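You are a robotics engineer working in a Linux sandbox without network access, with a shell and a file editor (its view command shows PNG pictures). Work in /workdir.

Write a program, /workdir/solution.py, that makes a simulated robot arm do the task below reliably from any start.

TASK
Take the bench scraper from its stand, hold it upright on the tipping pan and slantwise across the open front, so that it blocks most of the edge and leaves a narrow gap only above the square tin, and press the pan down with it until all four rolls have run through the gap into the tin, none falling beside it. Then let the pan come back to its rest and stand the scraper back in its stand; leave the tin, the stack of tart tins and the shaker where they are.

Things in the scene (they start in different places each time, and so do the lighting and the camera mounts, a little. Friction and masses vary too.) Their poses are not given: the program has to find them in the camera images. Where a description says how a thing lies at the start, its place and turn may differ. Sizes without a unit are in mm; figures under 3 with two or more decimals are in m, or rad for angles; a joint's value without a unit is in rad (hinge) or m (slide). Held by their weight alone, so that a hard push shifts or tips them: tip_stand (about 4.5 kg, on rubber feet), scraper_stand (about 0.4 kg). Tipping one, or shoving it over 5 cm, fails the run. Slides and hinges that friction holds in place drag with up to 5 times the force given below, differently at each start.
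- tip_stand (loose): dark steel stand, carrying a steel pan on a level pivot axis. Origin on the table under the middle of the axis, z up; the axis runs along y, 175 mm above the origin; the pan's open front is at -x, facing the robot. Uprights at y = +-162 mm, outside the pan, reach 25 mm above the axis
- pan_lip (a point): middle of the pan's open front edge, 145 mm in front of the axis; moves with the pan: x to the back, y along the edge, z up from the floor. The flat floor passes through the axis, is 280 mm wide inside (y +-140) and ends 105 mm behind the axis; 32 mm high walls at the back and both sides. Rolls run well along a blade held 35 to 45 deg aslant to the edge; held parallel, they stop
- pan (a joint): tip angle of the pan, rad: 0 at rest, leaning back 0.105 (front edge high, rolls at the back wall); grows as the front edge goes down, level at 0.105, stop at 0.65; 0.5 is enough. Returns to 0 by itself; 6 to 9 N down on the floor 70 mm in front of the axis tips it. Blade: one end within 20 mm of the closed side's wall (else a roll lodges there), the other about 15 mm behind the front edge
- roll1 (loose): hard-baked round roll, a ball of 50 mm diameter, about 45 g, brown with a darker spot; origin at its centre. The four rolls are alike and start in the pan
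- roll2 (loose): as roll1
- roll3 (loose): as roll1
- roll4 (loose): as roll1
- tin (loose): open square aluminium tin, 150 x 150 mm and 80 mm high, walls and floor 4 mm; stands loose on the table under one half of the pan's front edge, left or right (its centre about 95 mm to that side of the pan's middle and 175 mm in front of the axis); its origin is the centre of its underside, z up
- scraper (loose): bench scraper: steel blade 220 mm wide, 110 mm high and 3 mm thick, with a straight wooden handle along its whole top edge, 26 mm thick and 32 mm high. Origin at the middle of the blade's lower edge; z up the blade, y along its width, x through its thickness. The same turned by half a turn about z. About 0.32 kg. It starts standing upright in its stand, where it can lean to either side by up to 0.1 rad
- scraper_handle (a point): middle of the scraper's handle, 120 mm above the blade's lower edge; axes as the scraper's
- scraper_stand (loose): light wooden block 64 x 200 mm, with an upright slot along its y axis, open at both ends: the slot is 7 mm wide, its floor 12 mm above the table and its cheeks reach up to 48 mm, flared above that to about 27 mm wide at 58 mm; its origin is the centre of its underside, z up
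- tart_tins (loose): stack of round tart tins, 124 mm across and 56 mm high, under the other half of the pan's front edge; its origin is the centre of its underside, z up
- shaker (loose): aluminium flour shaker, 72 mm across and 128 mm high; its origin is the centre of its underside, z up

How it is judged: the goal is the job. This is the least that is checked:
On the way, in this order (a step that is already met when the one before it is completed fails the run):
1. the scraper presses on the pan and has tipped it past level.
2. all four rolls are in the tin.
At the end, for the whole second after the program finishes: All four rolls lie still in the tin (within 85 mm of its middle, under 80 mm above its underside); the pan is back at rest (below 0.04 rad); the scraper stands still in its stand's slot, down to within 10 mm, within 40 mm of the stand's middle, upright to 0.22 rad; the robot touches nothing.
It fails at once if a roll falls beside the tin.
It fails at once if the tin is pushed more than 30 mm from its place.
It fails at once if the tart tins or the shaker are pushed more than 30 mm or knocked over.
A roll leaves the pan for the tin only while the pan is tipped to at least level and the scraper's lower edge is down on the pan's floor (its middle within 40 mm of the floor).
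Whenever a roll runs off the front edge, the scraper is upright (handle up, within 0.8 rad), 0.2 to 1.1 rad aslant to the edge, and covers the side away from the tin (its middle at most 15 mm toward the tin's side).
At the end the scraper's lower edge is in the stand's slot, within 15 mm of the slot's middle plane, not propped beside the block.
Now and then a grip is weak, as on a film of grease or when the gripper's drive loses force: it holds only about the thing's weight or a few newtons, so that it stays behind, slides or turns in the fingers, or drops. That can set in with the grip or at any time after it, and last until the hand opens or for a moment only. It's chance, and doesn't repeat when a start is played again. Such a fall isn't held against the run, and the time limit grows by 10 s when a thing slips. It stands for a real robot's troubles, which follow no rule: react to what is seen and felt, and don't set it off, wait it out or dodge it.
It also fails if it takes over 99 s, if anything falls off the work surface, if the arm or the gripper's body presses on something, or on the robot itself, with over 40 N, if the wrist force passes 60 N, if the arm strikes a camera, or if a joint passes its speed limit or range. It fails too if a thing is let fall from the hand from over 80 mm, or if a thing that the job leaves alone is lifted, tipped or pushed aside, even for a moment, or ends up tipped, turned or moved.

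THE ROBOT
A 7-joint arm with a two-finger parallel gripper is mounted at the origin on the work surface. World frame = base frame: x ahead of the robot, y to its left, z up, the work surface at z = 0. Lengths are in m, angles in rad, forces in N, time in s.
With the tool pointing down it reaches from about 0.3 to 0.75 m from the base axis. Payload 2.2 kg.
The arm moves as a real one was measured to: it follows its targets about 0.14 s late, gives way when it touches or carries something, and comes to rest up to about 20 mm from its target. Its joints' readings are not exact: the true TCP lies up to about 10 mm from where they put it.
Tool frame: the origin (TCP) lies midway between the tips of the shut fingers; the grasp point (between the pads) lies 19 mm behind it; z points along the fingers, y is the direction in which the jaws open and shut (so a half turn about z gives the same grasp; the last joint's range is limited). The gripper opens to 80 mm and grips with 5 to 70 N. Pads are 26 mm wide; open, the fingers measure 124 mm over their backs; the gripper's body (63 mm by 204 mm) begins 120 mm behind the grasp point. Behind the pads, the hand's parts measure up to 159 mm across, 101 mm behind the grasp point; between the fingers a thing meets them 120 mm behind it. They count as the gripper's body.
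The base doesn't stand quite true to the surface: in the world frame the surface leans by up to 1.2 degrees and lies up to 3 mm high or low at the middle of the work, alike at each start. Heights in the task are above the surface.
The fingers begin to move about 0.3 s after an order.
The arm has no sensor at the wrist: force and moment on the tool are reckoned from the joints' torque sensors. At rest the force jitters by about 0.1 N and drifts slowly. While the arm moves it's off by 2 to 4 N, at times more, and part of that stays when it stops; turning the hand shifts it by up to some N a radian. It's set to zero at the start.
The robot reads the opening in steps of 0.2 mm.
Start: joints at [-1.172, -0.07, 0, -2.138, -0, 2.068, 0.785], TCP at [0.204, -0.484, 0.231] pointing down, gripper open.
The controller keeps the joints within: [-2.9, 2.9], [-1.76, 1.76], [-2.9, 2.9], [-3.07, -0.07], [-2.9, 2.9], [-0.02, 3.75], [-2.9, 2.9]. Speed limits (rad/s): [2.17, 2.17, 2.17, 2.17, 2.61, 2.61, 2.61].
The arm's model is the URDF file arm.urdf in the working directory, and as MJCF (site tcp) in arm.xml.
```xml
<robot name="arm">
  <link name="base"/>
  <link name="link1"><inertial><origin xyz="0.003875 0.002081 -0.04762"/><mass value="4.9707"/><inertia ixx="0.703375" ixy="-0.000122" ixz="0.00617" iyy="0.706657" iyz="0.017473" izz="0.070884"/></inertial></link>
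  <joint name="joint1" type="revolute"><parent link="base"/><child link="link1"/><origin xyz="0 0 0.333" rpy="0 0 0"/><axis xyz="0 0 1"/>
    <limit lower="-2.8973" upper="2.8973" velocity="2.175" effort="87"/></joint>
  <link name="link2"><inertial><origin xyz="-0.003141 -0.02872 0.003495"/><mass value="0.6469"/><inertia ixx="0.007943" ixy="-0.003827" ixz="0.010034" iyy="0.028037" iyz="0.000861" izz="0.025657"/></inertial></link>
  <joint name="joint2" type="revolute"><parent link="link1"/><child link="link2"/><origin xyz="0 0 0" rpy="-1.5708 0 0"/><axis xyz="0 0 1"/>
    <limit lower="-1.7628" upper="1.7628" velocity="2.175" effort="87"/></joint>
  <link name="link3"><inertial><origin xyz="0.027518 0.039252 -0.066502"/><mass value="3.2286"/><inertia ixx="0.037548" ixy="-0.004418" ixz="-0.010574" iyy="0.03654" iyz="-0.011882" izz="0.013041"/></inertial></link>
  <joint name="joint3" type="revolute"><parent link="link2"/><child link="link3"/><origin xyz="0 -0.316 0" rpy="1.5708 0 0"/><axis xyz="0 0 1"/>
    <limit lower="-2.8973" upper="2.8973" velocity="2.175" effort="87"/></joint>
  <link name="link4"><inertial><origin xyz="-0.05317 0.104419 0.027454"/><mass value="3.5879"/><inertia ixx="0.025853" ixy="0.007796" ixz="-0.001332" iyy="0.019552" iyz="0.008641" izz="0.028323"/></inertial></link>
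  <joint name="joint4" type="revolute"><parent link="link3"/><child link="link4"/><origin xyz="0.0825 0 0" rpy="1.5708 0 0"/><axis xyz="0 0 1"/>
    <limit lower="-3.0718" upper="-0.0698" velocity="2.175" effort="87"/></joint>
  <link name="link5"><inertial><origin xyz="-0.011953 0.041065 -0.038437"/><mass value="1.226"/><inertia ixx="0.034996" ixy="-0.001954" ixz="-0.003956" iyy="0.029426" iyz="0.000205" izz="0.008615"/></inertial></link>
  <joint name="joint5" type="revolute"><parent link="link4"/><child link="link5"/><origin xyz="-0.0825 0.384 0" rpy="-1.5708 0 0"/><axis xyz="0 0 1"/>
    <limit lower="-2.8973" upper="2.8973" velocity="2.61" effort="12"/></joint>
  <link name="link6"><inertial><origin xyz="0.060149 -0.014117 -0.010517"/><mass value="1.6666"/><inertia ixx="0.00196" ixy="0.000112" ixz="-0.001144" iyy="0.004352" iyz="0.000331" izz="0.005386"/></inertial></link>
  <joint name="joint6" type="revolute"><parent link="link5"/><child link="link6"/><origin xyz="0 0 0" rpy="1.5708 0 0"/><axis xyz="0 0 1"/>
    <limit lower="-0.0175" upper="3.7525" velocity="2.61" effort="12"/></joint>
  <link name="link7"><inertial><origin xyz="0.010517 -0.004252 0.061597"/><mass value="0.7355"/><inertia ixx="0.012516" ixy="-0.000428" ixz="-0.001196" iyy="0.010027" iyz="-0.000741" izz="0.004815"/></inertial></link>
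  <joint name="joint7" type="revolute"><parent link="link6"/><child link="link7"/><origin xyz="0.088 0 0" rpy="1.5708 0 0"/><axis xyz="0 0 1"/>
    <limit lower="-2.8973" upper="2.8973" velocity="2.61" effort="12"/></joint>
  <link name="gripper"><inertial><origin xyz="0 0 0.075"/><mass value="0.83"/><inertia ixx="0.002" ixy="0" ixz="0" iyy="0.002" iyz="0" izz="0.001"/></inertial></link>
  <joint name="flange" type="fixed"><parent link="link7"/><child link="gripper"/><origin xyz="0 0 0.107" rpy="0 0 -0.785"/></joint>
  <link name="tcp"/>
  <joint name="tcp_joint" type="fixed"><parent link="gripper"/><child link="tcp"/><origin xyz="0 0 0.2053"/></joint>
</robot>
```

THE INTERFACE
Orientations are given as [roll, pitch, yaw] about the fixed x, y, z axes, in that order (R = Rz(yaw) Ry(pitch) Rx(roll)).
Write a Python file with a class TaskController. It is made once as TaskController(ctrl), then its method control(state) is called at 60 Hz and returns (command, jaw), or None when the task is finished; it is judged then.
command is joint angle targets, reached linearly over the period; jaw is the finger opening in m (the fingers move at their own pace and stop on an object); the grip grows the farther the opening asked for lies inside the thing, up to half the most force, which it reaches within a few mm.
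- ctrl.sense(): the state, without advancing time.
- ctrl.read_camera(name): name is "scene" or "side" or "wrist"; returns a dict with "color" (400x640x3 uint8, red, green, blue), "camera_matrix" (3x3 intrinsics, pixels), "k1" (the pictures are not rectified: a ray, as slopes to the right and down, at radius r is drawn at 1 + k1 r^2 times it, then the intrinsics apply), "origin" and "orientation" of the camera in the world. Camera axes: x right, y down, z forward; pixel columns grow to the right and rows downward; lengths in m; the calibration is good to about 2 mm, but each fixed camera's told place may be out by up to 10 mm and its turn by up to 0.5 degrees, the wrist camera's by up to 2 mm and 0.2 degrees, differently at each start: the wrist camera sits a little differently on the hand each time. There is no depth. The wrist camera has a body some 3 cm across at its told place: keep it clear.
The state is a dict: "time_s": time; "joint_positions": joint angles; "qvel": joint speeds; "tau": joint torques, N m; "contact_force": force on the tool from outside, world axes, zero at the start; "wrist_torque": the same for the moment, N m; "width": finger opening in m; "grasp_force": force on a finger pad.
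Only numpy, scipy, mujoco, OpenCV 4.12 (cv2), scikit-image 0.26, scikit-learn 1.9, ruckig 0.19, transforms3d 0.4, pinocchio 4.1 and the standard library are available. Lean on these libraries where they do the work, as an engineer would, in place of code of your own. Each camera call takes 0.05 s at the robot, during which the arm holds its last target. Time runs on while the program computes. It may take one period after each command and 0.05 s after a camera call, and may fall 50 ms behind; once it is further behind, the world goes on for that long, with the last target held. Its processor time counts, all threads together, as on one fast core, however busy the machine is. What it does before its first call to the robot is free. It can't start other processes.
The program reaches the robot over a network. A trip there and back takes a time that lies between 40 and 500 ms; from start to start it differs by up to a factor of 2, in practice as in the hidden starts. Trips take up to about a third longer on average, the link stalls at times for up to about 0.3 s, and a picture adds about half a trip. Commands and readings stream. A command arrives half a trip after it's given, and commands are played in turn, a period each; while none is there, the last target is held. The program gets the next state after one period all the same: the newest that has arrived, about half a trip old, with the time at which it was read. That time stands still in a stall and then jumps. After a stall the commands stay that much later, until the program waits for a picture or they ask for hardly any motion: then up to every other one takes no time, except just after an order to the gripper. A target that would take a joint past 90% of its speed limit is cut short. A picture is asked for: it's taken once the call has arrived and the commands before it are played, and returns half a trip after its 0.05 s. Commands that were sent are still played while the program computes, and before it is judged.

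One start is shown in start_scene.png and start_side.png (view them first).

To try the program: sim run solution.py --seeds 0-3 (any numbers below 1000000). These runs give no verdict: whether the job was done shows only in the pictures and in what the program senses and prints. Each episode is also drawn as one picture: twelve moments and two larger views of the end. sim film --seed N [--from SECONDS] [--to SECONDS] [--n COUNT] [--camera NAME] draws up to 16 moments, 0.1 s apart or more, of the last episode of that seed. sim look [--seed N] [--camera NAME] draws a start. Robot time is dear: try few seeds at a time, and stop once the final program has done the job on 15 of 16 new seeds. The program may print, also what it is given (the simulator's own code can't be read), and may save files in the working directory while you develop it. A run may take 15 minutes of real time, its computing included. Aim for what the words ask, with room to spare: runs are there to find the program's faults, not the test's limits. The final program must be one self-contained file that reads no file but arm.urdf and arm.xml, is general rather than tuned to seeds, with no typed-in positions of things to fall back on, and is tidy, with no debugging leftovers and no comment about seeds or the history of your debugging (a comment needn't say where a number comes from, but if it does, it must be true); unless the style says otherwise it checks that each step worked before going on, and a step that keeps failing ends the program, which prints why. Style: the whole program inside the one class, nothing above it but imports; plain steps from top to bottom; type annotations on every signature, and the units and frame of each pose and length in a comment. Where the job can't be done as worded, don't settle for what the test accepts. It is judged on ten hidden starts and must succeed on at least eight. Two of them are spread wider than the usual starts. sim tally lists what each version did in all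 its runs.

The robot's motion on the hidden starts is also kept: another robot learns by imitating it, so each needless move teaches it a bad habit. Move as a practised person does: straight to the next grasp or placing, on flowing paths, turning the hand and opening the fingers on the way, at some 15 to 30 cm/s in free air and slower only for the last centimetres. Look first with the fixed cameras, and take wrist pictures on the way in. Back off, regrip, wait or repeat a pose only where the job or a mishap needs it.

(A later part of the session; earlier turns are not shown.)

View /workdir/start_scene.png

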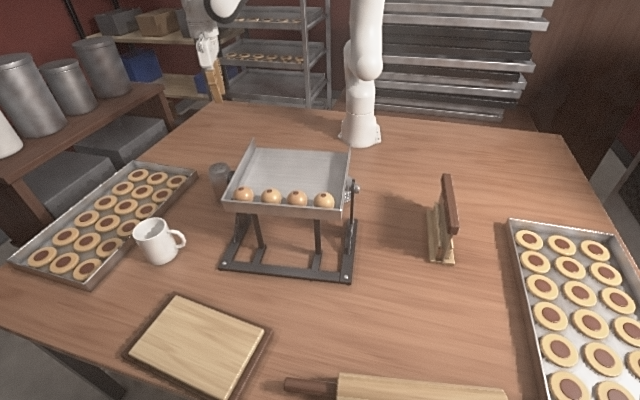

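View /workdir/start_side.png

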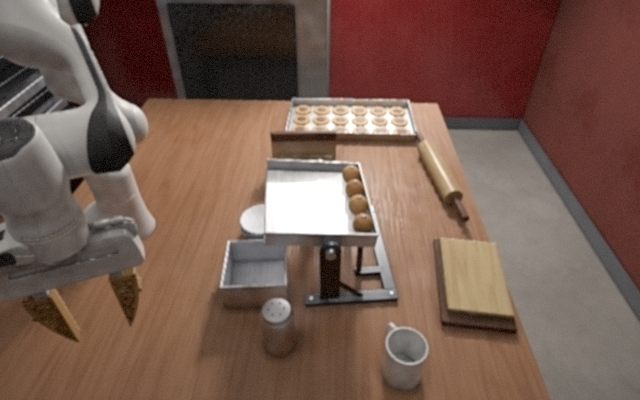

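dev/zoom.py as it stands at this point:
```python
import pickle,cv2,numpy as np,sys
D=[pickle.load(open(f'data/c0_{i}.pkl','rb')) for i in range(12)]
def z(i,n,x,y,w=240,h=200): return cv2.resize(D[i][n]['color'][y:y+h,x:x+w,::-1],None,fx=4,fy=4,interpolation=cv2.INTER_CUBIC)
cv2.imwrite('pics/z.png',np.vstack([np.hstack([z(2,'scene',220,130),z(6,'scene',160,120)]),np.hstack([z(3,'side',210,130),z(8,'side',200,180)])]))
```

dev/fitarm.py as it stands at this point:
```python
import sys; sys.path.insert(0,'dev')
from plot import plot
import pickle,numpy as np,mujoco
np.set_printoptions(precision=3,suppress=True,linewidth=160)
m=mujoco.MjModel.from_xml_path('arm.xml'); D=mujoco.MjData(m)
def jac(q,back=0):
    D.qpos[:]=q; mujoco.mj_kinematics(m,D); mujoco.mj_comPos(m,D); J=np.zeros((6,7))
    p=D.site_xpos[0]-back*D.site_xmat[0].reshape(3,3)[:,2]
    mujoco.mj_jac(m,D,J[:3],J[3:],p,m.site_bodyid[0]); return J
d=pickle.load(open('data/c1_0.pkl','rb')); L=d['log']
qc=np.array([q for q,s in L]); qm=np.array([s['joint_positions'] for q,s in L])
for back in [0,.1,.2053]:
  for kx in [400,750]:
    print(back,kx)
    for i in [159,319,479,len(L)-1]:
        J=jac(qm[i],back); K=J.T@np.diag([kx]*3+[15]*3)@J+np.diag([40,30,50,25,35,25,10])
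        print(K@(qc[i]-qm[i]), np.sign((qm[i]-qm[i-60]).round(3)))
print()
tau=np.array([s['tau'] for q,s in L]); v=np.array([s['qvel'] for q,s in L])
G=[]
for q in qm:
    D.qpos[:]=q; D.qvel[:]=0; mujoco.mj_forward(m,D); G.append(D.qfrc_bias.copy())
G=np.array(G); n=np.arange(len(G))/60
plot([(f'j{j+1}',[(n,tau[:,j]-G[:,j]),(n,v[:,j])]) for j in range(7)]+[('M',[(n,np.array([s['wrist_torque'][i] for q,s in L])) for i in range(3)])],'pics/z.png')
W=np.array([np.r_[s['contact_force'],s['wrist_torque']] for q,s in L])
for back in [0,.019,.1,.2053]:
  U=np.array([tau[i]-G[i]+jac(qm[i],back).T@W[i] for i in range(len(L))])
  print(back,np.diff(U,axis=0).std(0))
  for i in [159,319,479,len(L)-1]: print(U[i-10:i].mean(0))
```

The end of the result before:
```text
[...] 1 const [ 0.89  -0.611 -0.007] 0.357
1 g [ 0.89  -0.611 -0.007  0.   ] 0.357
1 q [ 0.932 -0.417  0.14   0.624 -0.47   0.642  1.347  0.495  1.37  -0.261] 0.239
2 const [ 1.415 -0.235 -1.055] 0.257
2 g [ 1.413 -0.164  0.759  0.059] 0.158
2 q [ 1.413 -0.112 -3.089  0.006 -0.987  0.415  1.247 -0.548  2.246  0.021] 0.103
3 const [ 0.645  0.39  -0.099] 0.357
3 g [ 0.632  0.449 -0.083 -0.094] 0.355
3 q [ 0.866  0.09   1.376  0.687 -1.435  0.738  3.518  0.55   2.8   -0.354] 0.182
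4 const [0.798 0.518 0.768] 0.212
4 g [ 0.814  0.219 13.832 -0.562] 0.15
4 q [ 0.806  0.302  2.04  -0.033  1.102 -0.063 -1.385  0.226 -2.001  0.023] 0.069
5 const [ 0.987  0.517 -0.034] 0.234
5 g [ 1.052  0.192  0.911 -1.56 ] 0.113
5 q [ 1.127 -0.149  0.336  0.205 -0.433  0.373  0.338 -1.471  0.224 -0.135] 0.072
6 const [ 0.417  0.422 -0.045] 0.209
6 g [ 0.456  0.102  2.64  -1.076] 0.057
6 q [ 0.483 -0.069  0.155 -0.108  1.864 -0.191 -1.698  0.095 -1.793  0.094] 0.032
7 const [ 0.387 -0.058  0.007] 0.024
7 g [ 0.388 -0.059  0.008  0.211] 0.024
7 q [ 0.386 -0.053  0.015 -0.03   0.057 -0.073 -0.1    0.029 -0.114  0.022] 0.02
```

```bash
cd /workdir; cat > dev/vis.py <<'E'
import numpy as np, cv2, pickle, time
from scipy.spatial.transform import Rotation as Ro
np.set_printoptions(precision=4,suppress=True,linewidth=170)
def frames(x):
    x=np.asarray(x,float); T=np.zeros(x.shape[:-1]+(4,4)); T[...,3,3]=1; T[...,:3,3]=x[...,:3]
    T[...,:3,:3]=Ro.from_euler('xyz',x[...,3:6]).as_matrix(); return T
def view(p,c=.05):
    im=np.log(cv2.GaussianBlur(p['color'].astype(np.float32),(0,0),.7)+12)
    l=im.mean(2); ch=np.dstack([l,1.5*(im[...,0]-im[...,2]),2*(im[...,0]-im[...,1])])
    ch[...,1:]=cv2.GaussianBlur(ch[...,1:],(0,0),.7)
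    gx=cv2.Sobel(ch,-1,1,0,scale=1/8); gy=cv2.Sobel(ch,-1,0,1,scale=1/8)
    xx,yy,xy=(gx*gx).sum(2),(gy*gy).sum(2),(gx*gy).sum(2)
    mag=np.sqrt(xx+yy)+1e-6; w=1/(mag*(mag+c))
    return dict(p,T=frames(np.r_[p['origin'],p['orientation']]),E=np.dstack([(yy-xx)*w,-2*xy*w]))
def project(v,T,P):
    M=(np.linalg.inv(v['T'])@T)[...,:3,:].astype(np.float32)
    C=M@np.c_[P,np.ones(len(P))].T.astype(np.float32)
    z=np.maximum(C[...,2,:],.02); x=C[...,0,:]/z; y=C[...,1,:]/z
    K=v['camera_matrix'].astype(np.float32); s=1+np.float32(v['k1'])*np.minimum(x*x+y*y,3)
    return x*s*K[0,0]+K[0,2], y*s*K[1,1]+K[1,2]
def score(v,E,T,S):
    out=[]
    for i in range(0,len(T),1000):
        u0,v0=project(v,T[i:i+1000],S[:,0]); u1,v1=project(v,T[i:i+1000],S[:,1])
        du,dv=u1-u0,v1-v0; e=cv2.remap(E,(u0+u1)/2,(v0+v1)/2,cv2.INTER_LINEAR)
        out.append(((e[...,0]*(du*du-dv*dv)+e[...,1]*2*du*dv)/(du*du+dv*dv+1e-3)).mean(1))
    return np.concatenate(out)
def box(lo,hi,T=np.eye(4)): return (np.array(lo)/1e3,np.array(hi)/1e3,T)
def segs(boxes,step):
    S=[]
    for lo,hi,T in boxes:
        for a in range(3):
            n=int(round((hi[a]-lo[a])/step)); b,c=(a+1)%3,(a+2)%3
            if n==0: continue
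            for pb in {lo[b],hi[b]}:
                for pc in {lo[c],hi[c]}:
                    P=np.zeros((n+1,3)); P[:,a]=np.linspace(lo[a],hi[a],n+1); P[:,b]=pb; P[:,c]=pc
                    P=P@T[:3,:3].T+T[:3,3]; S.append(np.stack([P[:-1],P[1:]],1))
    return np.concatenate(S)
def visible(S,boxes,eye):
    P=S.mean(1); ok=np.ones(len(S),bool)
    for lo,hi,T in boxes:
        p=(P-T[:3,3])@T[:3,:3]; d=(eye-T[:3,3])@T[:3,:3]-p+1e-9
        a,b=(lo+2e-4-p)/d,(hi-2e-4-p)/d
        ok&=~(np.maximum(np.minimum(a,b).max(1),0)<np.minimum(np.maximum(a,b).min(1),1))
    return S[ok]
def eye(v,x): return (np.linalg.inv(frames(x))@v['T'])[:3,3]
rng=np.random.default_rng(0)
def refine(v,boxes,x,sd,step=.015,blurs=(2,2,1.5,1.5,1,1,.5,.5,.5,.5),n=250,occ=[],S0=None):
    S=visible(segs(boxes,step) if S0 is None else S0,boxes+occ,eye(v,x)); x=np.array(x,float); A=np.diag(sd)
    for b in blurs:
        E=cv2.GaussianBlur(v['E'],(0,0),b); X=x+rng.standard_normal((n,len(A)))@A; X[0]=x
        s=score(v,E,frames(X),S); el=X[np.argsort(-s)[:n//10]]
        A=np.vstack([(el-x)/np.sqrt(len(el))]); x=el.mean(0)
    return x,score(v,E,frames(x[None]),S)[0]
def search(v,boxes,xs,ys,yaws,k=8,step=.04):
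    S=visible(segs(boxes,step),boxes,np.array([0,0,.6]))
    g=np.stack(np.meshgrid(xs,ys,[0],[0],[0],yaws),-1).reshape(-1,6)
    s=score(v,cv2.GaussianBlur(v['E'],(0,0),1.5),frames(g),S); out=[]
    for _ in range(k):
        i=s.argmax(); out.append(g[i]); s[(np.hypot(*(g[:,:2]-g[i,:2]).T)<.025)&(abs(g[:,5]-g[i,5])<.25)]=-9
    return out,len(S)
def draw(im,v,boxes,x,f=1,col=(0,255,0),off=(0,0),S0=None,occ=[]):
    S=visible(segs(boxes,.006) if S0 is None else S0,boxes+occ,eye(v,x)); u,w=project(v,frames(x),S.mean(1))
    for a,b in zip(u,w): cv2.circle(im,(int(((a+.5-off[0])*f-.5)*16),int(((b+.5-off[1])*f-.5)*16)),12,col,-1,cv2.LINE_AA,4)
TP=frames([0,0,.175,0,.105,0])
PAN=[box([-145,-143,-3],[108,143,0],TP),box([-145,-143,-3],[108,-140,32],TP),box([-145,140,-3],[108,143,32],TP),box([105,-143,-3],[108,143,32],TP)]
BASE=[box([-50,-177,2],[160,-147,10]),box([-50,147,2],[160,177,10]),box([130,-177,2],[160,177,10])]
HANDLE=[box([-13,-110,116],[13,110,148])]
BLADE=[box([-1.5,-110,12],[1.5,110,120])]
STAND=[box([-32,-100,0],[32,100,12]),box([-15,-95,12],[-3.5,95,56]),box([3.5,-95,12],[15,95,56])]
E
cat > dev/t1.py <<'E'
exec(open('dev/vis.py').read())
ims=[]
for i in range(12):
    d=pickle.load(open(f'data/c0_{i}.pkl','rb')); v=view(d['scene']); t=time.process_time()
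    c,n=search(v,PAN,np.arange(.45,.8,.0125),np.arange(-.25,.25,.0125),np.arange(-1.1,1.1,.08),k=3,step=.06)
    r=sorted([refine(v,PAN,x,[.008,.008,0,0,0,.04]) for x in c],key=lambda a:-a[1]); print(i,n,r[0][0],[round(float(a[1]),2) for a in r],time.process_time()-t); t=time.process_time()
    M=HANDLE+BLADE+STAND
    c,n=search(v,M,np.arange(.3,.8,.015),np.arange(-.55,.55,.008),np.arange(0,np.pi,.1),step=.07)
    s=sorted([refine(v,M,x,[.008,.008,0,0,0,.04]) for x in c],key=lambda a:-a[1]); print('   ',n,s[0][0],[round(float(a[1]),2) for a in s],time.process_time()-t)
    im=cv2.resize(v['color'][110:330,150:510,::-1],None,fx=2,fy=2,interpolation=cv2.INTER_CUBIC); draw(im,v,PAN+BASE,r[0][0],2,off=(150,110)); draw(im,v,M,s[0][0],2,off=(150,110)); ims.append(im)
cv2.imwrite('pics/z.png',np.vstack([np.hstack(ims[i:i+3]) for i in range(0,12,3)]))
E
OMP_NUM_THREADS=1 python dev/t1.py
```

View /workdir/pics/z.png

```text
0 33 [ 0.6187 -0.1275  0.      0.      0.     -0.2448] [0.55, 0.55, 0.53] 0.15591362200000003
    12 [0.3973 0.3378 0.     0.     0.     1.3968] [0.44, 0.38, 0.38, 0.37, 0.26, 0.21, 0.21, 0.21] 0.5153513270000001
1 33 [ 0.5671 -0.1016  0.      0.      0.     -0.565 ] [0.55, 0.55, 0.54] 0.14796561900000005
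    12 [0.5447 0.3284 0.     0.     0.     1.6595] [0.48, 0.47, 0.27, 0.25, 0.25, 0.22, 0.19, 0.17] 0.46073947300000007
2 33 [ 0.6359 -0.0855  0.      0.      0.     -0.1974] [0.51, 0.51, 0.51] 0.14389126600000002
    12 [ 0.7168 -0.5609  0.      0.      0.      1.4916] [0.25, 0.22, 0.22, 0.2, 0.19, 0.19, 0.18, 0.13] 0.45992763199999986
3 33 [ 0.6108  0.0112  0.      0.      0.     -0.0275] [0.56, 0.56, 0.43] 0.14506982699999993
    12 [ 0.8399 -0.5663  0.      0.      0.      1.4509] [0.29, 0.26, 0.23, 0.22, 0.22, 0.2, 0.19, 0.18] 0.4560251850000001
4 33 [ 0.6005 -0.1194  0.      0.      0.     -0.4324] [0.53, 0.53, 0.53] 0.14796575999999995
    12 [0.4366 0.331  0.     0.     0.     1.7821] [0.42, 0.42, 0.26, 0.23, 0.21, 0.19, 0.16, 0.15] 0.47749068299999964
5 33 [ 0.6486 -0.0381  0.      0.      0.     -0.0289] [0.66, 0.65, 0.65] 0.14942879300000023
    12 [0.6136 0.2863 0.     0.     0.     1.5322] [0.43, 0.43, 0.43, 0.43, 0.33, 0.3, 0.22, 0.16] 0.47165012500000003
6 33 [ 0.6156  0.0253  0.      0.      0.     -0.0371] [0.51, 0.51, 0.51] 0.15537301899999978
    12 [0.6244 0.1729 0.     0.     0.     1.5305] [0.4, 0.39, 0.39, 0.34, 0.27, 0.25, 0.25, 0.25] 0.4594268709999998
7 33 [0.6263 0.0207 0.     0.     0.     0.0642] [0.56, 0.56, 0.56] 0.13885984699999998
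    12 [0.5632 0.3054 0.     0.     0.     1.4031] [0.46, 0.44, 0.3, 0.25, 0.24, 0.19, 0.19, 0.16] 0.4545948449999999
8 33 [ 0.5874  0.0011  0.      0.      0.     -0.4638] [0.55, 0.55, 0.54] 0.14483781900000015
    12 [ 0.4466 -0.3885  0.      0.      0.      1.3711] [0.41, 0.31, 0.25, 0.24, 0.23, 0.23, 0.23, 0.22] 0.44940165699999923
9 33 [0.6727 0.0381 0.     0.     0.     0.0222] [0.56, 0.56, 0.55] 0.14738136900000054
    12 [ 0.8149 -0.5238  0.      0.      0.      1.2499] [0.24, 0.21, 0.2, 0.19, 0.18, 0.18, 0.17, 0.17] 0.4512187909999996
10 33 [0.5964 0.0549 0.     0.     0.     0.2706] [0.62, 0.62, 0.38] 0.1357449070000003
    12 [ 0.8228 -0.5559  0.      0.      0.      1.5558] [0.3, 0.3, 0.29, 0.26, 0.24, 0.23, 0.23, 0.18] 0.4507399809999999
11 33 [ 0.6202 -0.0959  0.      0.      0.     -0.1446] [0.59, 0.59, 0.59] 0.14483417799999998
    12 [0.4183 0.3122 0.     0.     0.     1.3717] [0.51, 0.51, 0.51, 0.26, 0.24, 0.23, 0.19, 0.17] 0.46143662500000104
```

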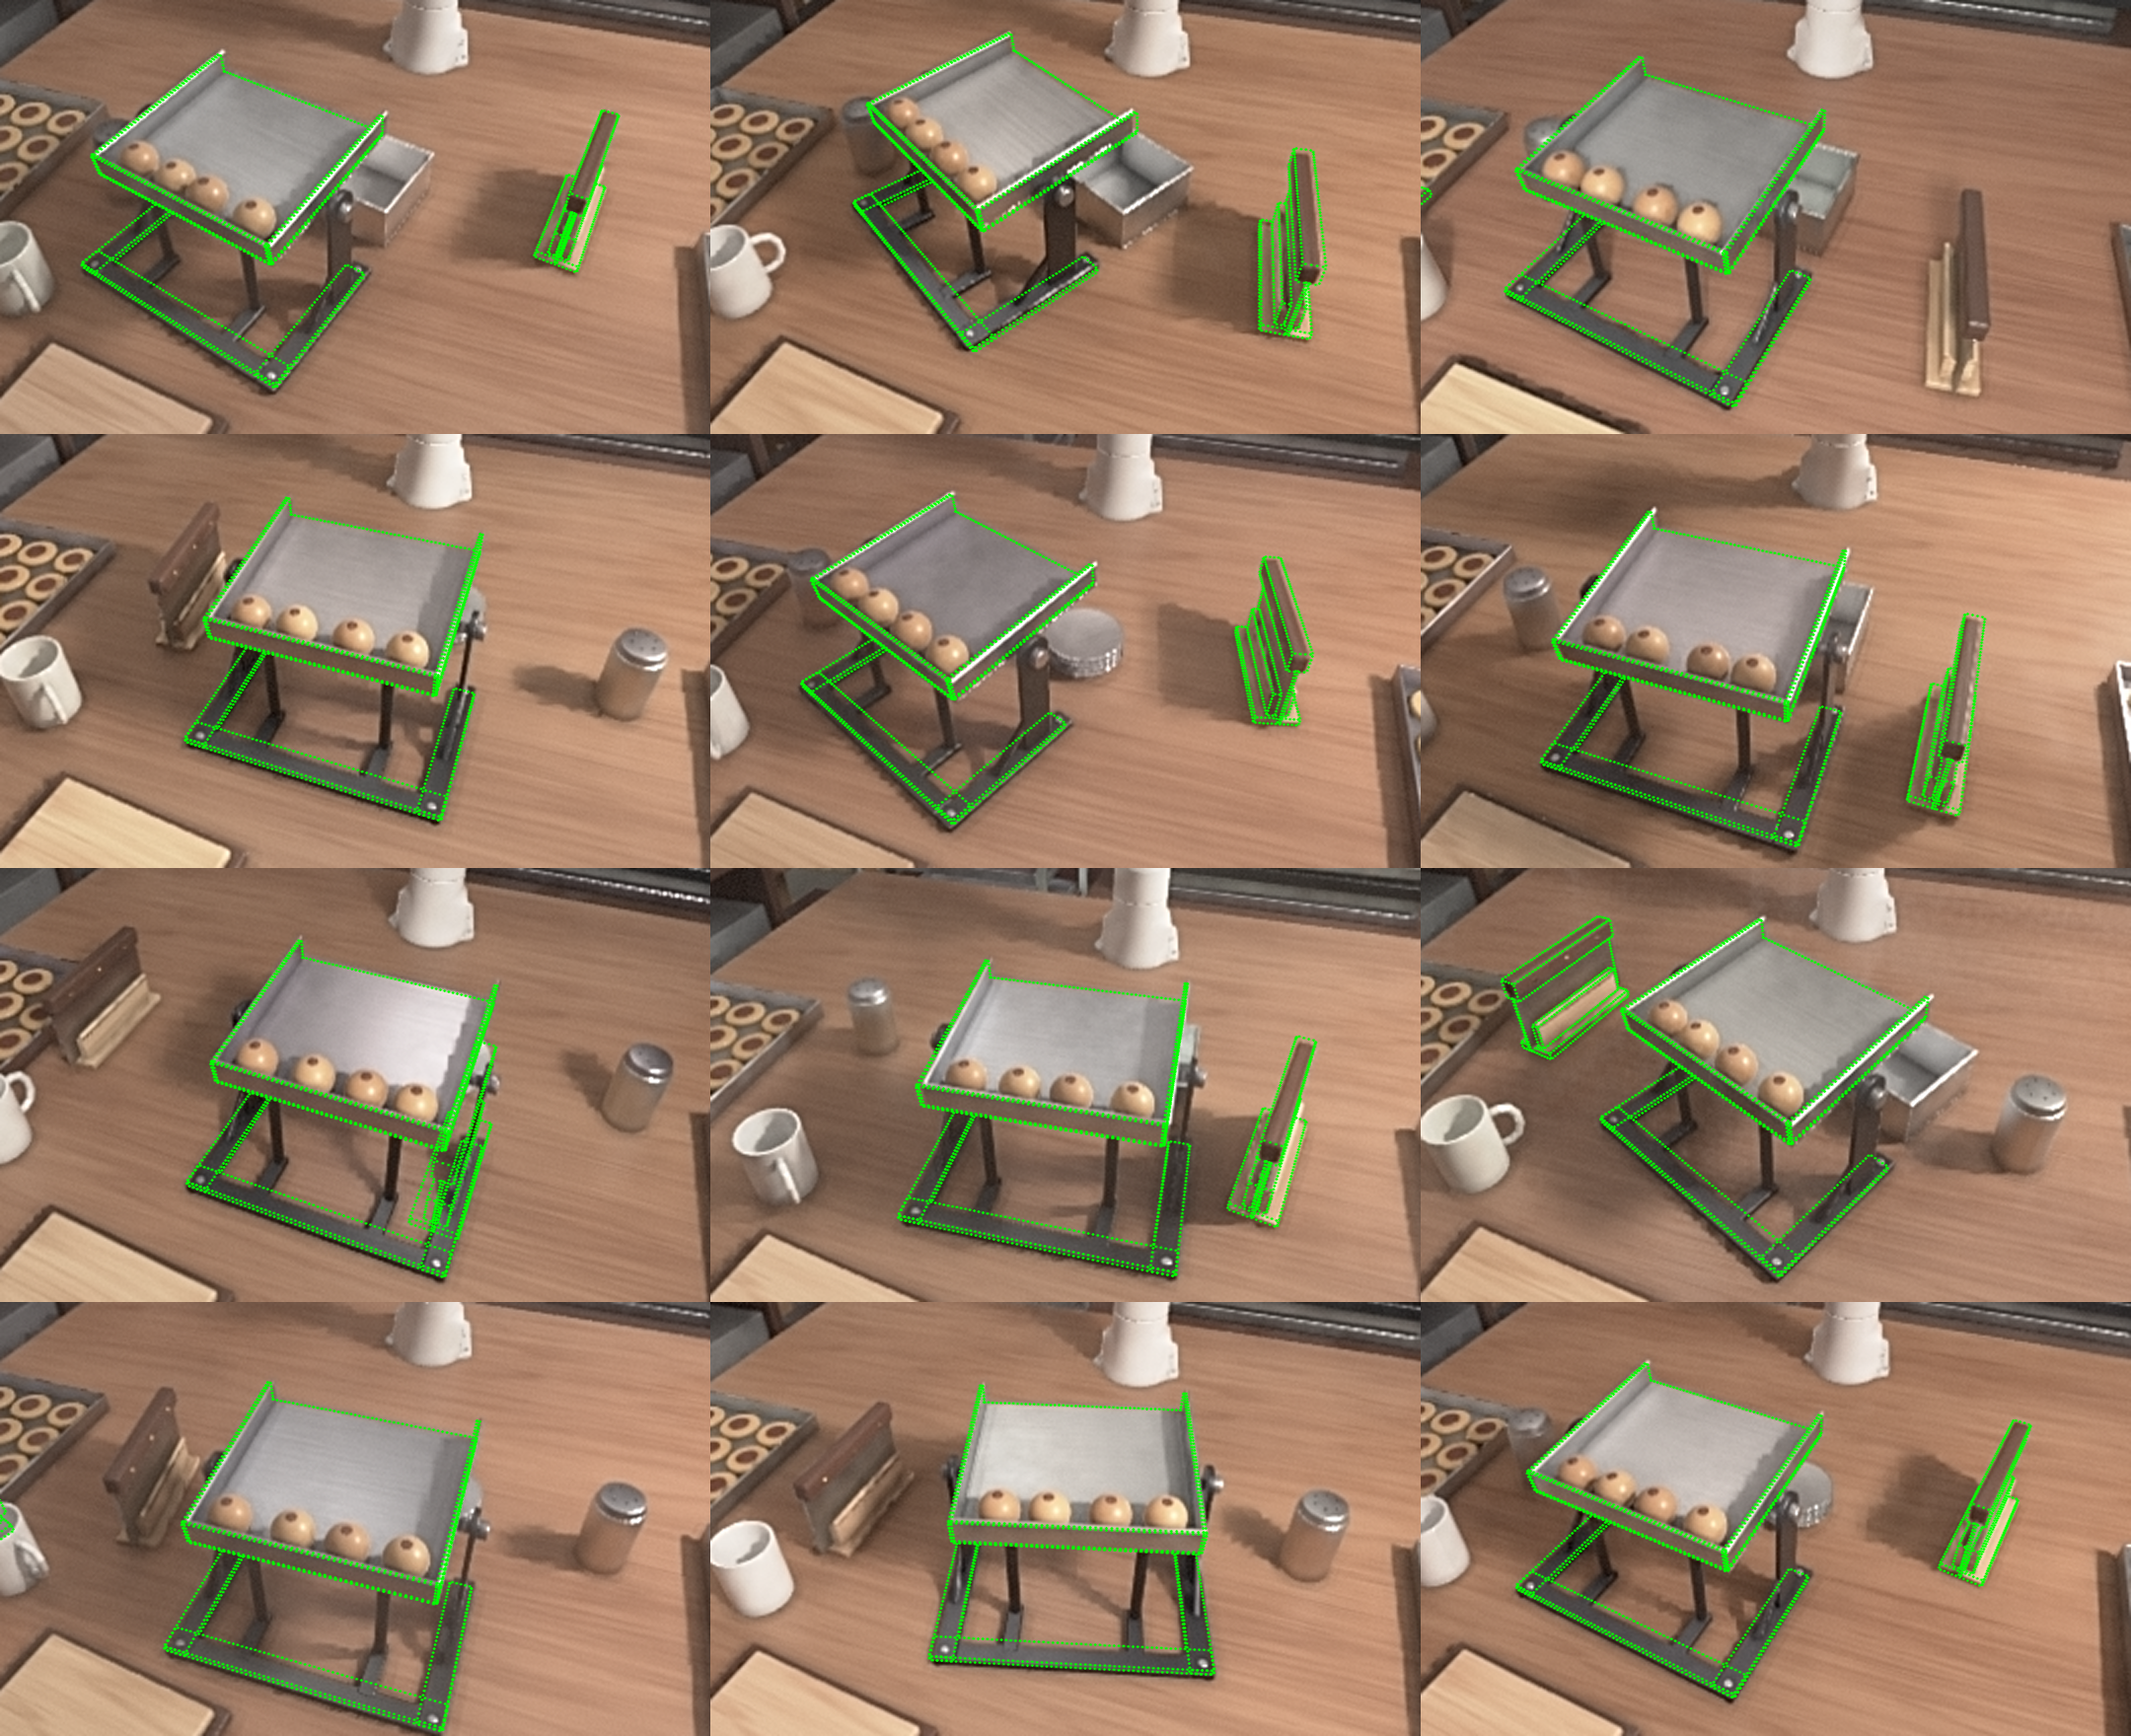

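```bash
cd /workdir; cat > dev/t2.py <<'E'
exec(open('dev/vis.py').read())
ims=[]
for i in [2,3,5,6,9,10]:
    d=pickle.load(open(f'data/c0_{i}.pkl','rb')); im=np.log(cv2.GaussianBlur(d['scene']['color'].astype(np.float32),(0,0),1)+12)
    y=2*im[...,1]-im[...,0]-im[...,2]; l=im.mean(2); l=l-np.log(cv2.medianBlur(d['scene']['color'],61)+12.).mean(2); s=im[...,0]-im[...,2]
    ims.append(np.hstack([128+y*600,128+l*150,s*300]).reshape(400,3,640)[100:350,:,100:560].reshape(250,-1))
cv2.imwrite('pics/z.png',np.clip(np.vstack(ims),0,255))
E
python dev/t2.py
```

View /workdir/pics/z.png

```text
[ WARN:0@0.426] global loadsave.cpp:1063 imwrite_ Unsupported depth image for selected encoder is fallbacked to CV_8U.
```

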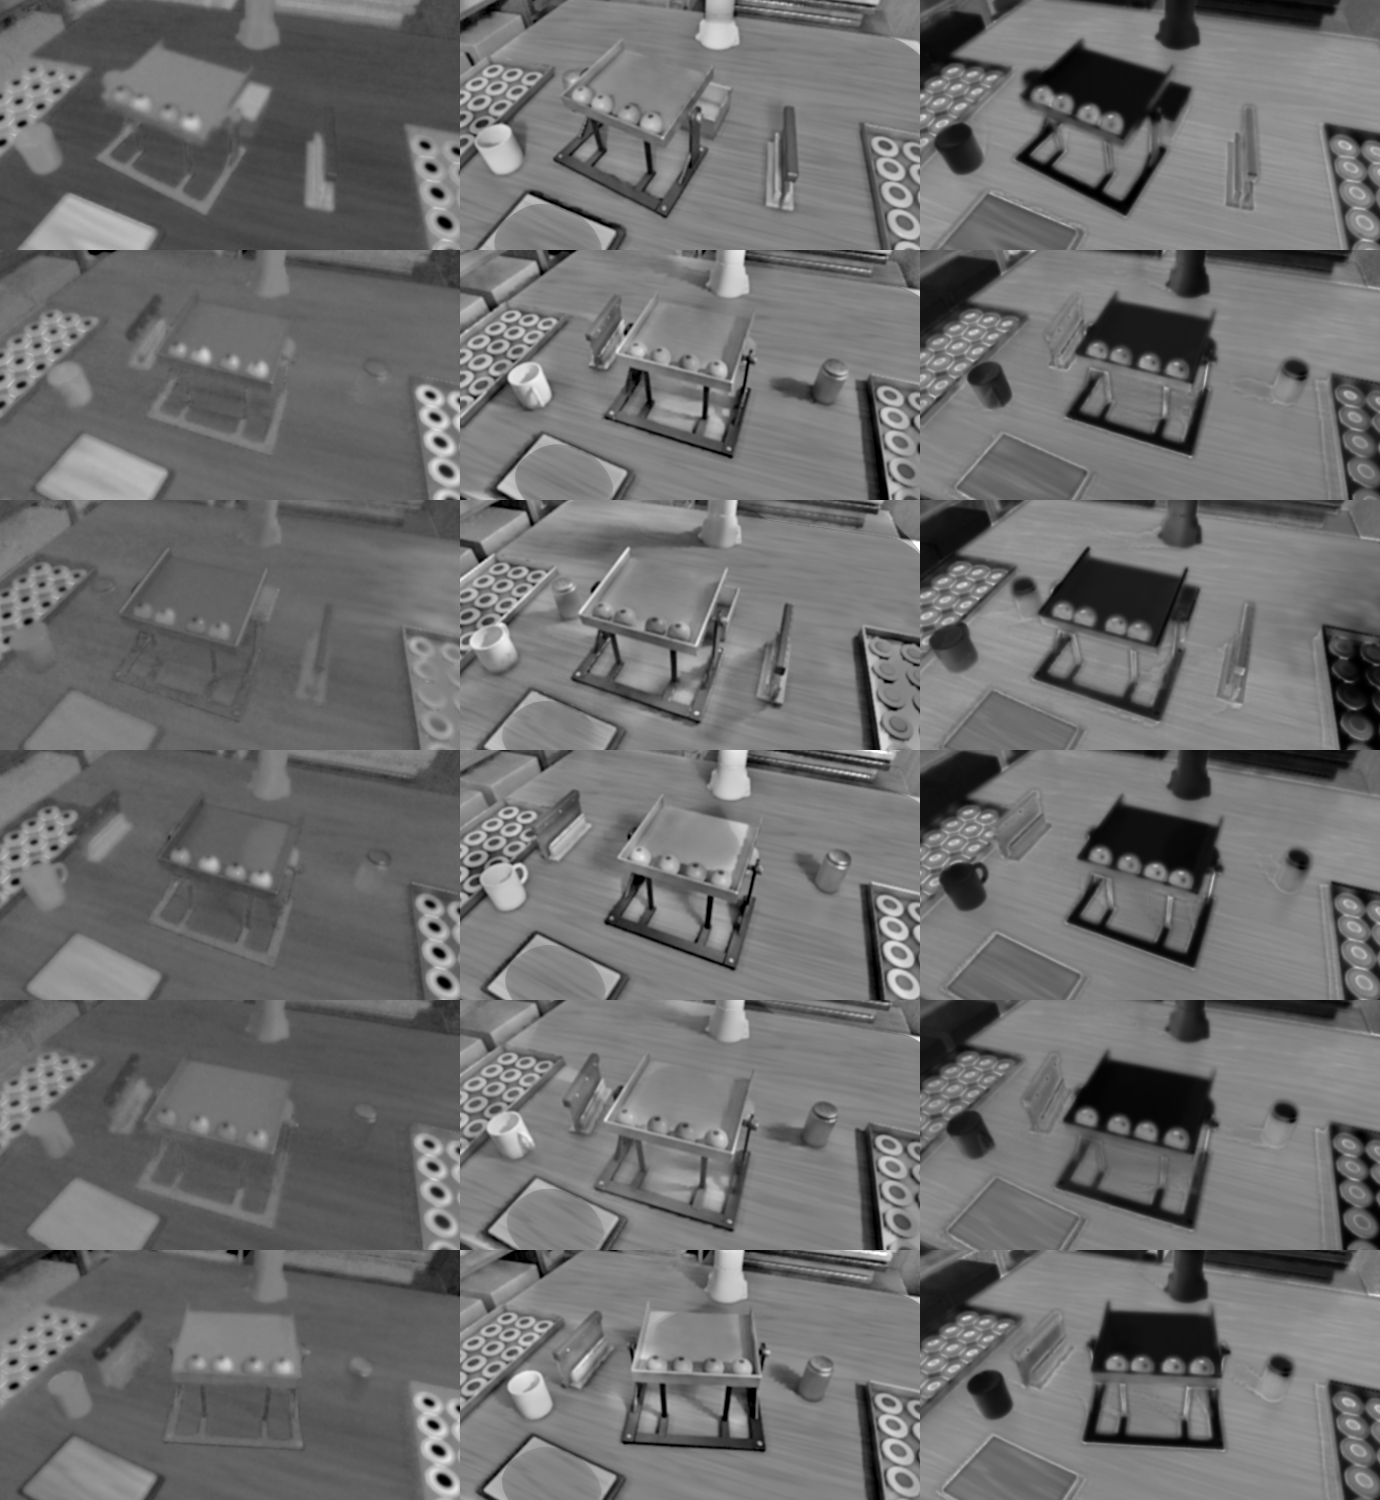

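```bash
cd /workdir; cat >> dev/vis.py <<'E'
def hinge(h,a):
    a=np.asarray(a,float); x=np.zeros(a.shape+(6,)); x[...,2]=h; x[...,4]=a; return frames(x)
def parts(M,X):
    T=frames(X[...,:6]); return [T,T@hinge(M[2],X[...,6])]
def placed(M,x): return [(lo,hi,T@B) for bs,T in zip(M[:2],parts(M,x)) for lo,hi,B in bs]
def vis2(v,M,x,step,occ=[]):
    out=[]
    for bs,T in zip(M[:2],parts(M,x)):
        Ti=np.linalg.inv(T)
        out.append(visible(segs(bs,step),[(lo,hi,Ti@B) for lo,hi,B in placed(M,x)+occ],(Ti@v['T'])[:3,3]) if bs else np.zeros((0,2,3)))
    return out
def score2(v,E,M,X,SS):
    return sum(score(v,E,T,S)*len(S) for T,S in zip(parts(M,X),SS) if len(S))/sum(map(len,SS))
def refine2(v,M,x,sd,step=.015,blurs=(2,2,1.5,1.5,1,1,.5,.5,.5,.5),n=200,occ=[]):
    x=np.array(x,float); A=np.diag(sd); x0=x.copy(); iv=np.where(np.array(sd)>0,1/np.maximum(sd,1e-9),0)
    for k,b in enumerate(blurs):
        if k%4==0: SS=vis2(v,M,x,step,occ)
        E=cv2.GaussianBlur(v['E'],(0,0),b); X=x+rng.standard_normal((n,len(A)))@A; X[0]=x
        s=score2(v,E,M,X,SS)-.002*(((X-x0)*iv)**2).sum(1); el=X[np.argsort(-s)[:n//10]]
        A=(el-x)/np.sqrt(len(el)); x=el.mean(0)
    return x,score2(v,E,M,x[None],SS)[0]
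def draw2(im,v,M,x,f=1,col=(0,255,0),off=(0,0),occ=[],step=.008):
  for T,S in zip(parts(M,x),vis2(v,M,x,step,occ)):
    u,w=project(v,T,S.mean(1))
    for a,b in zip(u,w): cv2.circle(im,(int(((a+.5-off[0])*f-.5)*16),int(((b+.5-off[1])*f-.5)*16)),10,col,-1,cv2.LINE_AA,4)
MP=(BASE,[box([-145,-143,-3],[108,143,0]),box([-145,-143,-3],[108,-140,32]),box([-145,140,-3],[108,143,32]),box([105,-143,-3],[108,143,32])],.175)
MS=(STAND,[box([-13,-110,104],[13,110,136]),box([-1.5,-110,0],[1.5,110,110])],.012)
E
cat > dev/t1.py <<'E'
exec(open('dev/vis.py').read())
ims=[]
for i in range(12):
    d=pickle.load(open(f'data/c0_{i}.pkl','rb')); v=view(d['scene'],.03); t=time.process_time()
    im=np.log(cv2.GaussianBlur(v['color'].astype(np.float32),(0,0),1)+12); warm=im[...,0]-im[...,2]; ref=np.median(warm[150:])
    grey=(warm<.5*ref).astype(np.uint8)
    dark=np.log(cv2.medianBlur(v['color'],61)+12.).mean(2)-im.mean(2); dark=(np.clip(dark,0,.3)*(1-cv2.dilate(grey,np.ones((3,3))))).astype(np.float32)
    v['E']=v['E']*(1-cv2.dilate(grey,np.ones((7,7))))[...,None]
    g=np.stack(np.meshgrid(np.arange(.3,.8,.012),np.arange(-.56,.56,.008),[0],[0],[0],np.arange(0,np.pi,.1),[0]),-1).reshape(-1,7)
    T=frames(g[:,:6]); u,w=project(v,T,np.array([[0,y,.135] for y in np.linspace(-.09,.09,5)]))
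    s=np.concatenate([cv2.remap(dark,u[k:k+30000],w[k:k+30000],cv2.INTER_NEAREST).mean(1) for k in range(0,len(u),30000)])
    n0=(s>.12).sum(); g=g[np.argsort(-s)[:4000]]
    G=[]
    for lean in (-.09,0,.09):
        h=g.copy(); h[:,6]=lean; h[:,0]-=.123*lean*np.cos(h[:,5]); h[:,1]-=.123*lean*np.sin(h[:,5]); G.append(h)
    g=np.vstack(G); SS=[segs(MS[0][:1],.03),segs(MS[1],.03)]
    s=score2(v,cv2.GaussianBlur(v['E'],(0,0),1),MS,g,SS); c=[]
    for _ in range(6):
        k=s.argmax(); c.append(g[k]); s[(np.hypot(*(g[:,:2]-g[k,:2]).T)<.02)&(abs(g[:,5]-g[k,5])<.25)]=-9
    s=sorted([refine2(v,MS,x,[.008,.008,.004,0,0,.04,.05]) for x in c],key=lambda a:-a[1]); print(i,n0,s[0][0],[(round(float(a[1]),2),int(1000*np.hypot(*(a[0]-s[0][0])[:2]))) for a in s],round(time.process_time()-t,2))
    im=cv2.resize(v['color'][110:330,150:510,::-1],None,fx=2,fy=2,interpolation=cv2.INTER_CUBIC); draw2(im,v,MS,s[0][0],2,off=(150,110)); ims.append(im)
cv2.imwrite('pics/z.png',np.vstack([np.hstack(ims[i:i+3]) for i in range(0,12,3)]))
E
OMP_NUM_THREADS=1 python dev/t1.py
cat > dev/t3.py <<'E'
exec(open('dev/vis.py').read())
d=pickle.load(open('data/c1_0.pkl','rb')); e=pickle.load(open('data/c1_1.pkl','rb')); ims=[]
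for (w,_),M,x,sd,off in [(d['pics'][0],MS,[.51,-.3,0,0,0,1.63,0],[.01,.01,.005,.01,.01,.04,.05],(170,50)),(e['pics'][3],MS,[.5447,.3284,0,0,0,1.66,0],[.01,.01,.005,.01,.01,.04,.05],(190,20)),(d['pics'][1],MP,[.6108,.0112,0,0,0,-.0275,.105],[.01,.01,.005,.01,.01,.03,0],(110,0)),(e['pics'][2],MP,[.5671,-.1016,0,0,0,-.565,.105],[.01,.01,.005,.01,.01,.03,0],(250,0))]:
    v=view(w,.03)
    for k in range(3):
        y,s=refine2(v,M,x,sd,blurs=(6,5,4,3,2,2,1.5,1.5,1,1,1,.5,.5,.5),n=400,step=.01); print(y,s)
    im=cv2.resize(v['color'][off[1]:off[1]+280,off[0]:off[0]+320,::-1],None,fx=3,fy=3,interpolation=cv2.INTER_CUBIC); im=cv2.convertScaleAbs(im,alpha=1.3); draw2(im,v,M,y,3,off=off); ims.append(im)
cv2.imwrite('pics/z2.png',np.vstack([np.hstack(ims[i:i+2]) for i in range(0,4,2)]))
E
python dev/t3.py
```

View /workdir/pics/z2.png

```text
0 11777 [ 0.3941  0.3387 -0.0033  0.      0.      1.391  -0.0131] [(0.53, 0), (0.52, 1), (0.48, 12), (0.47, 13), (0.47, 13), (0.44, 41)] 0.57
1 16372 [ 0.5404  0.3299 -0.0065  0.      0.      1.6574 -0.0361] [(0.57, 0), (0.57, 9), (0.57, 13), (0.56, 15), (0.56, 9), (0.42, 29)] 0.53
2 6979 [ 0.6316  0.2927 -0.0078  0.      0.      1.6245 -0.0232] [(0.56, 0), (0.56, 1), (0.56, 3), (0.55, 3), (0.54, 7), (0.39, 30)] 0.51
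3 14155 [ 0.5095 -0.2912 -0.0019  0.      0.      1.6847  0.0536] [(0.34, 0), (0.34, 6), (0.24, 794), (0.23, 796), (0.22, 814), (0.17, 821)] 0.51
4 15357 [ 0.4245  0.3313 -0.0104  0.      0.      1.7838  0.0233] [(0.5, 0), (0.49, 5), (0.49, 11), (0.49, 10), (0.49, 12), (0.47, 22)] 0.52
5 21403 [ 0.6096  0.2871 -0.0052  0.      0.      1.5325 -0.0049] [(0.49, 0), (0.49, 5), (0.46, 20), (0.46, 21), (0.36, 33), (0.33, 18)] 0.52
6 18081 [ 0.5337 -0.441   0.0026  0.      0.      1.6029  0.0116] [(0.44, 0), (0.43, 4), (0.43, 9), (0.42, 14), (0.42, 21), (0.4, 27)] 0.53
7 7548 [ 0.5548  0.3068 -0.0096  0.      0.      1.4033  0.004 ] [(0.54, 0), (0.52, 0), (0.51, 2), (0.5, 3), (0.5, 18), (0.4, 41)] 0.52
8 13477 [ 0.441  -0.3965 -0.0027  0.      0.      1.3712  0.0659] [(0.49, 0), (0.49, 13), (0.49, 7), (0.48, 11), (0.48, 8), (0.46, 25)] 0.52
9 10175 [ 0.5958 -0.2843 -0.0087  0.      0.      1.7616 -0.0303] [(0.41, 0), (0.41, 3), (0.41, 7), (0.39, 6), (0.29, 21), (0.29, 9)] 0.52
10 12498 [ 0.5927 -0.2903  0.0041  0.      0.      1.5581 -0.0768] [(0.43, 0), (0.42, 10), (0.31, 21), (0.26, 78), (0.22, 799), (0.17, 787)] 0.53
11 13231 [ 0.4077  0.3158 -0.008   0.      0.      1.3554 -0.0217] [(0.58, 0), (0.58, 11), (0.56, 21), (0.56, 25), (0.56, 14), (0.36, 47)] 0.52
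[ 0.5    -0.2927 -0.0092 -0.0174 -0.0009  1.627  -0.011 ] 0.63873506
[ 0.4997 -0.2926 -0.0094 -0.015  -0.0027  1.6279 -0.0087] 0.63618416
[ 0.4999 -0.2927 -0.0099 -0.0171 -0.003   1.6262 -0.0079] 0.6381591
[ 0.5508  0.3166 -0.008  -0.0107 -0.0007  1.6404 -0.0082] 0.7611653
[ 0.551   0.3167 -0.0079 -0.0117  0.0007  1.6403 -0.0097] 0.7614139
[ 0.5508  0.3166 -0.0071 -0.0097 -0.0005  1.6404 -0.0082] 0.7584942
[ 0.6013  0.0092 -0.0011  0.0091  0.0153 -0.0522  0.105 ] 0.6561099
[ 0.6013  0.0094 -0.0009  0.0114  0.017  -0.0492  0.105 ] 0.65553606
[ 0.6014  0.0086 -0.0009  0.0069  0.0148 -0.0524  0.105 ] 0.6507584
[ 0.5562 -0.1227 -0.0027 -0.0119 -0.0051 -0.5844  0.105 ] 0.57146144
[ 0.5557 -0.1226 -0.0029 -0.0103 -0.0034 -0.585   0.105 ] 0.569567
[ 0.556  -0.1229 -0.0027 -0.0129 -0.0049 -0.5849  0.105 ] 0.5717702
```

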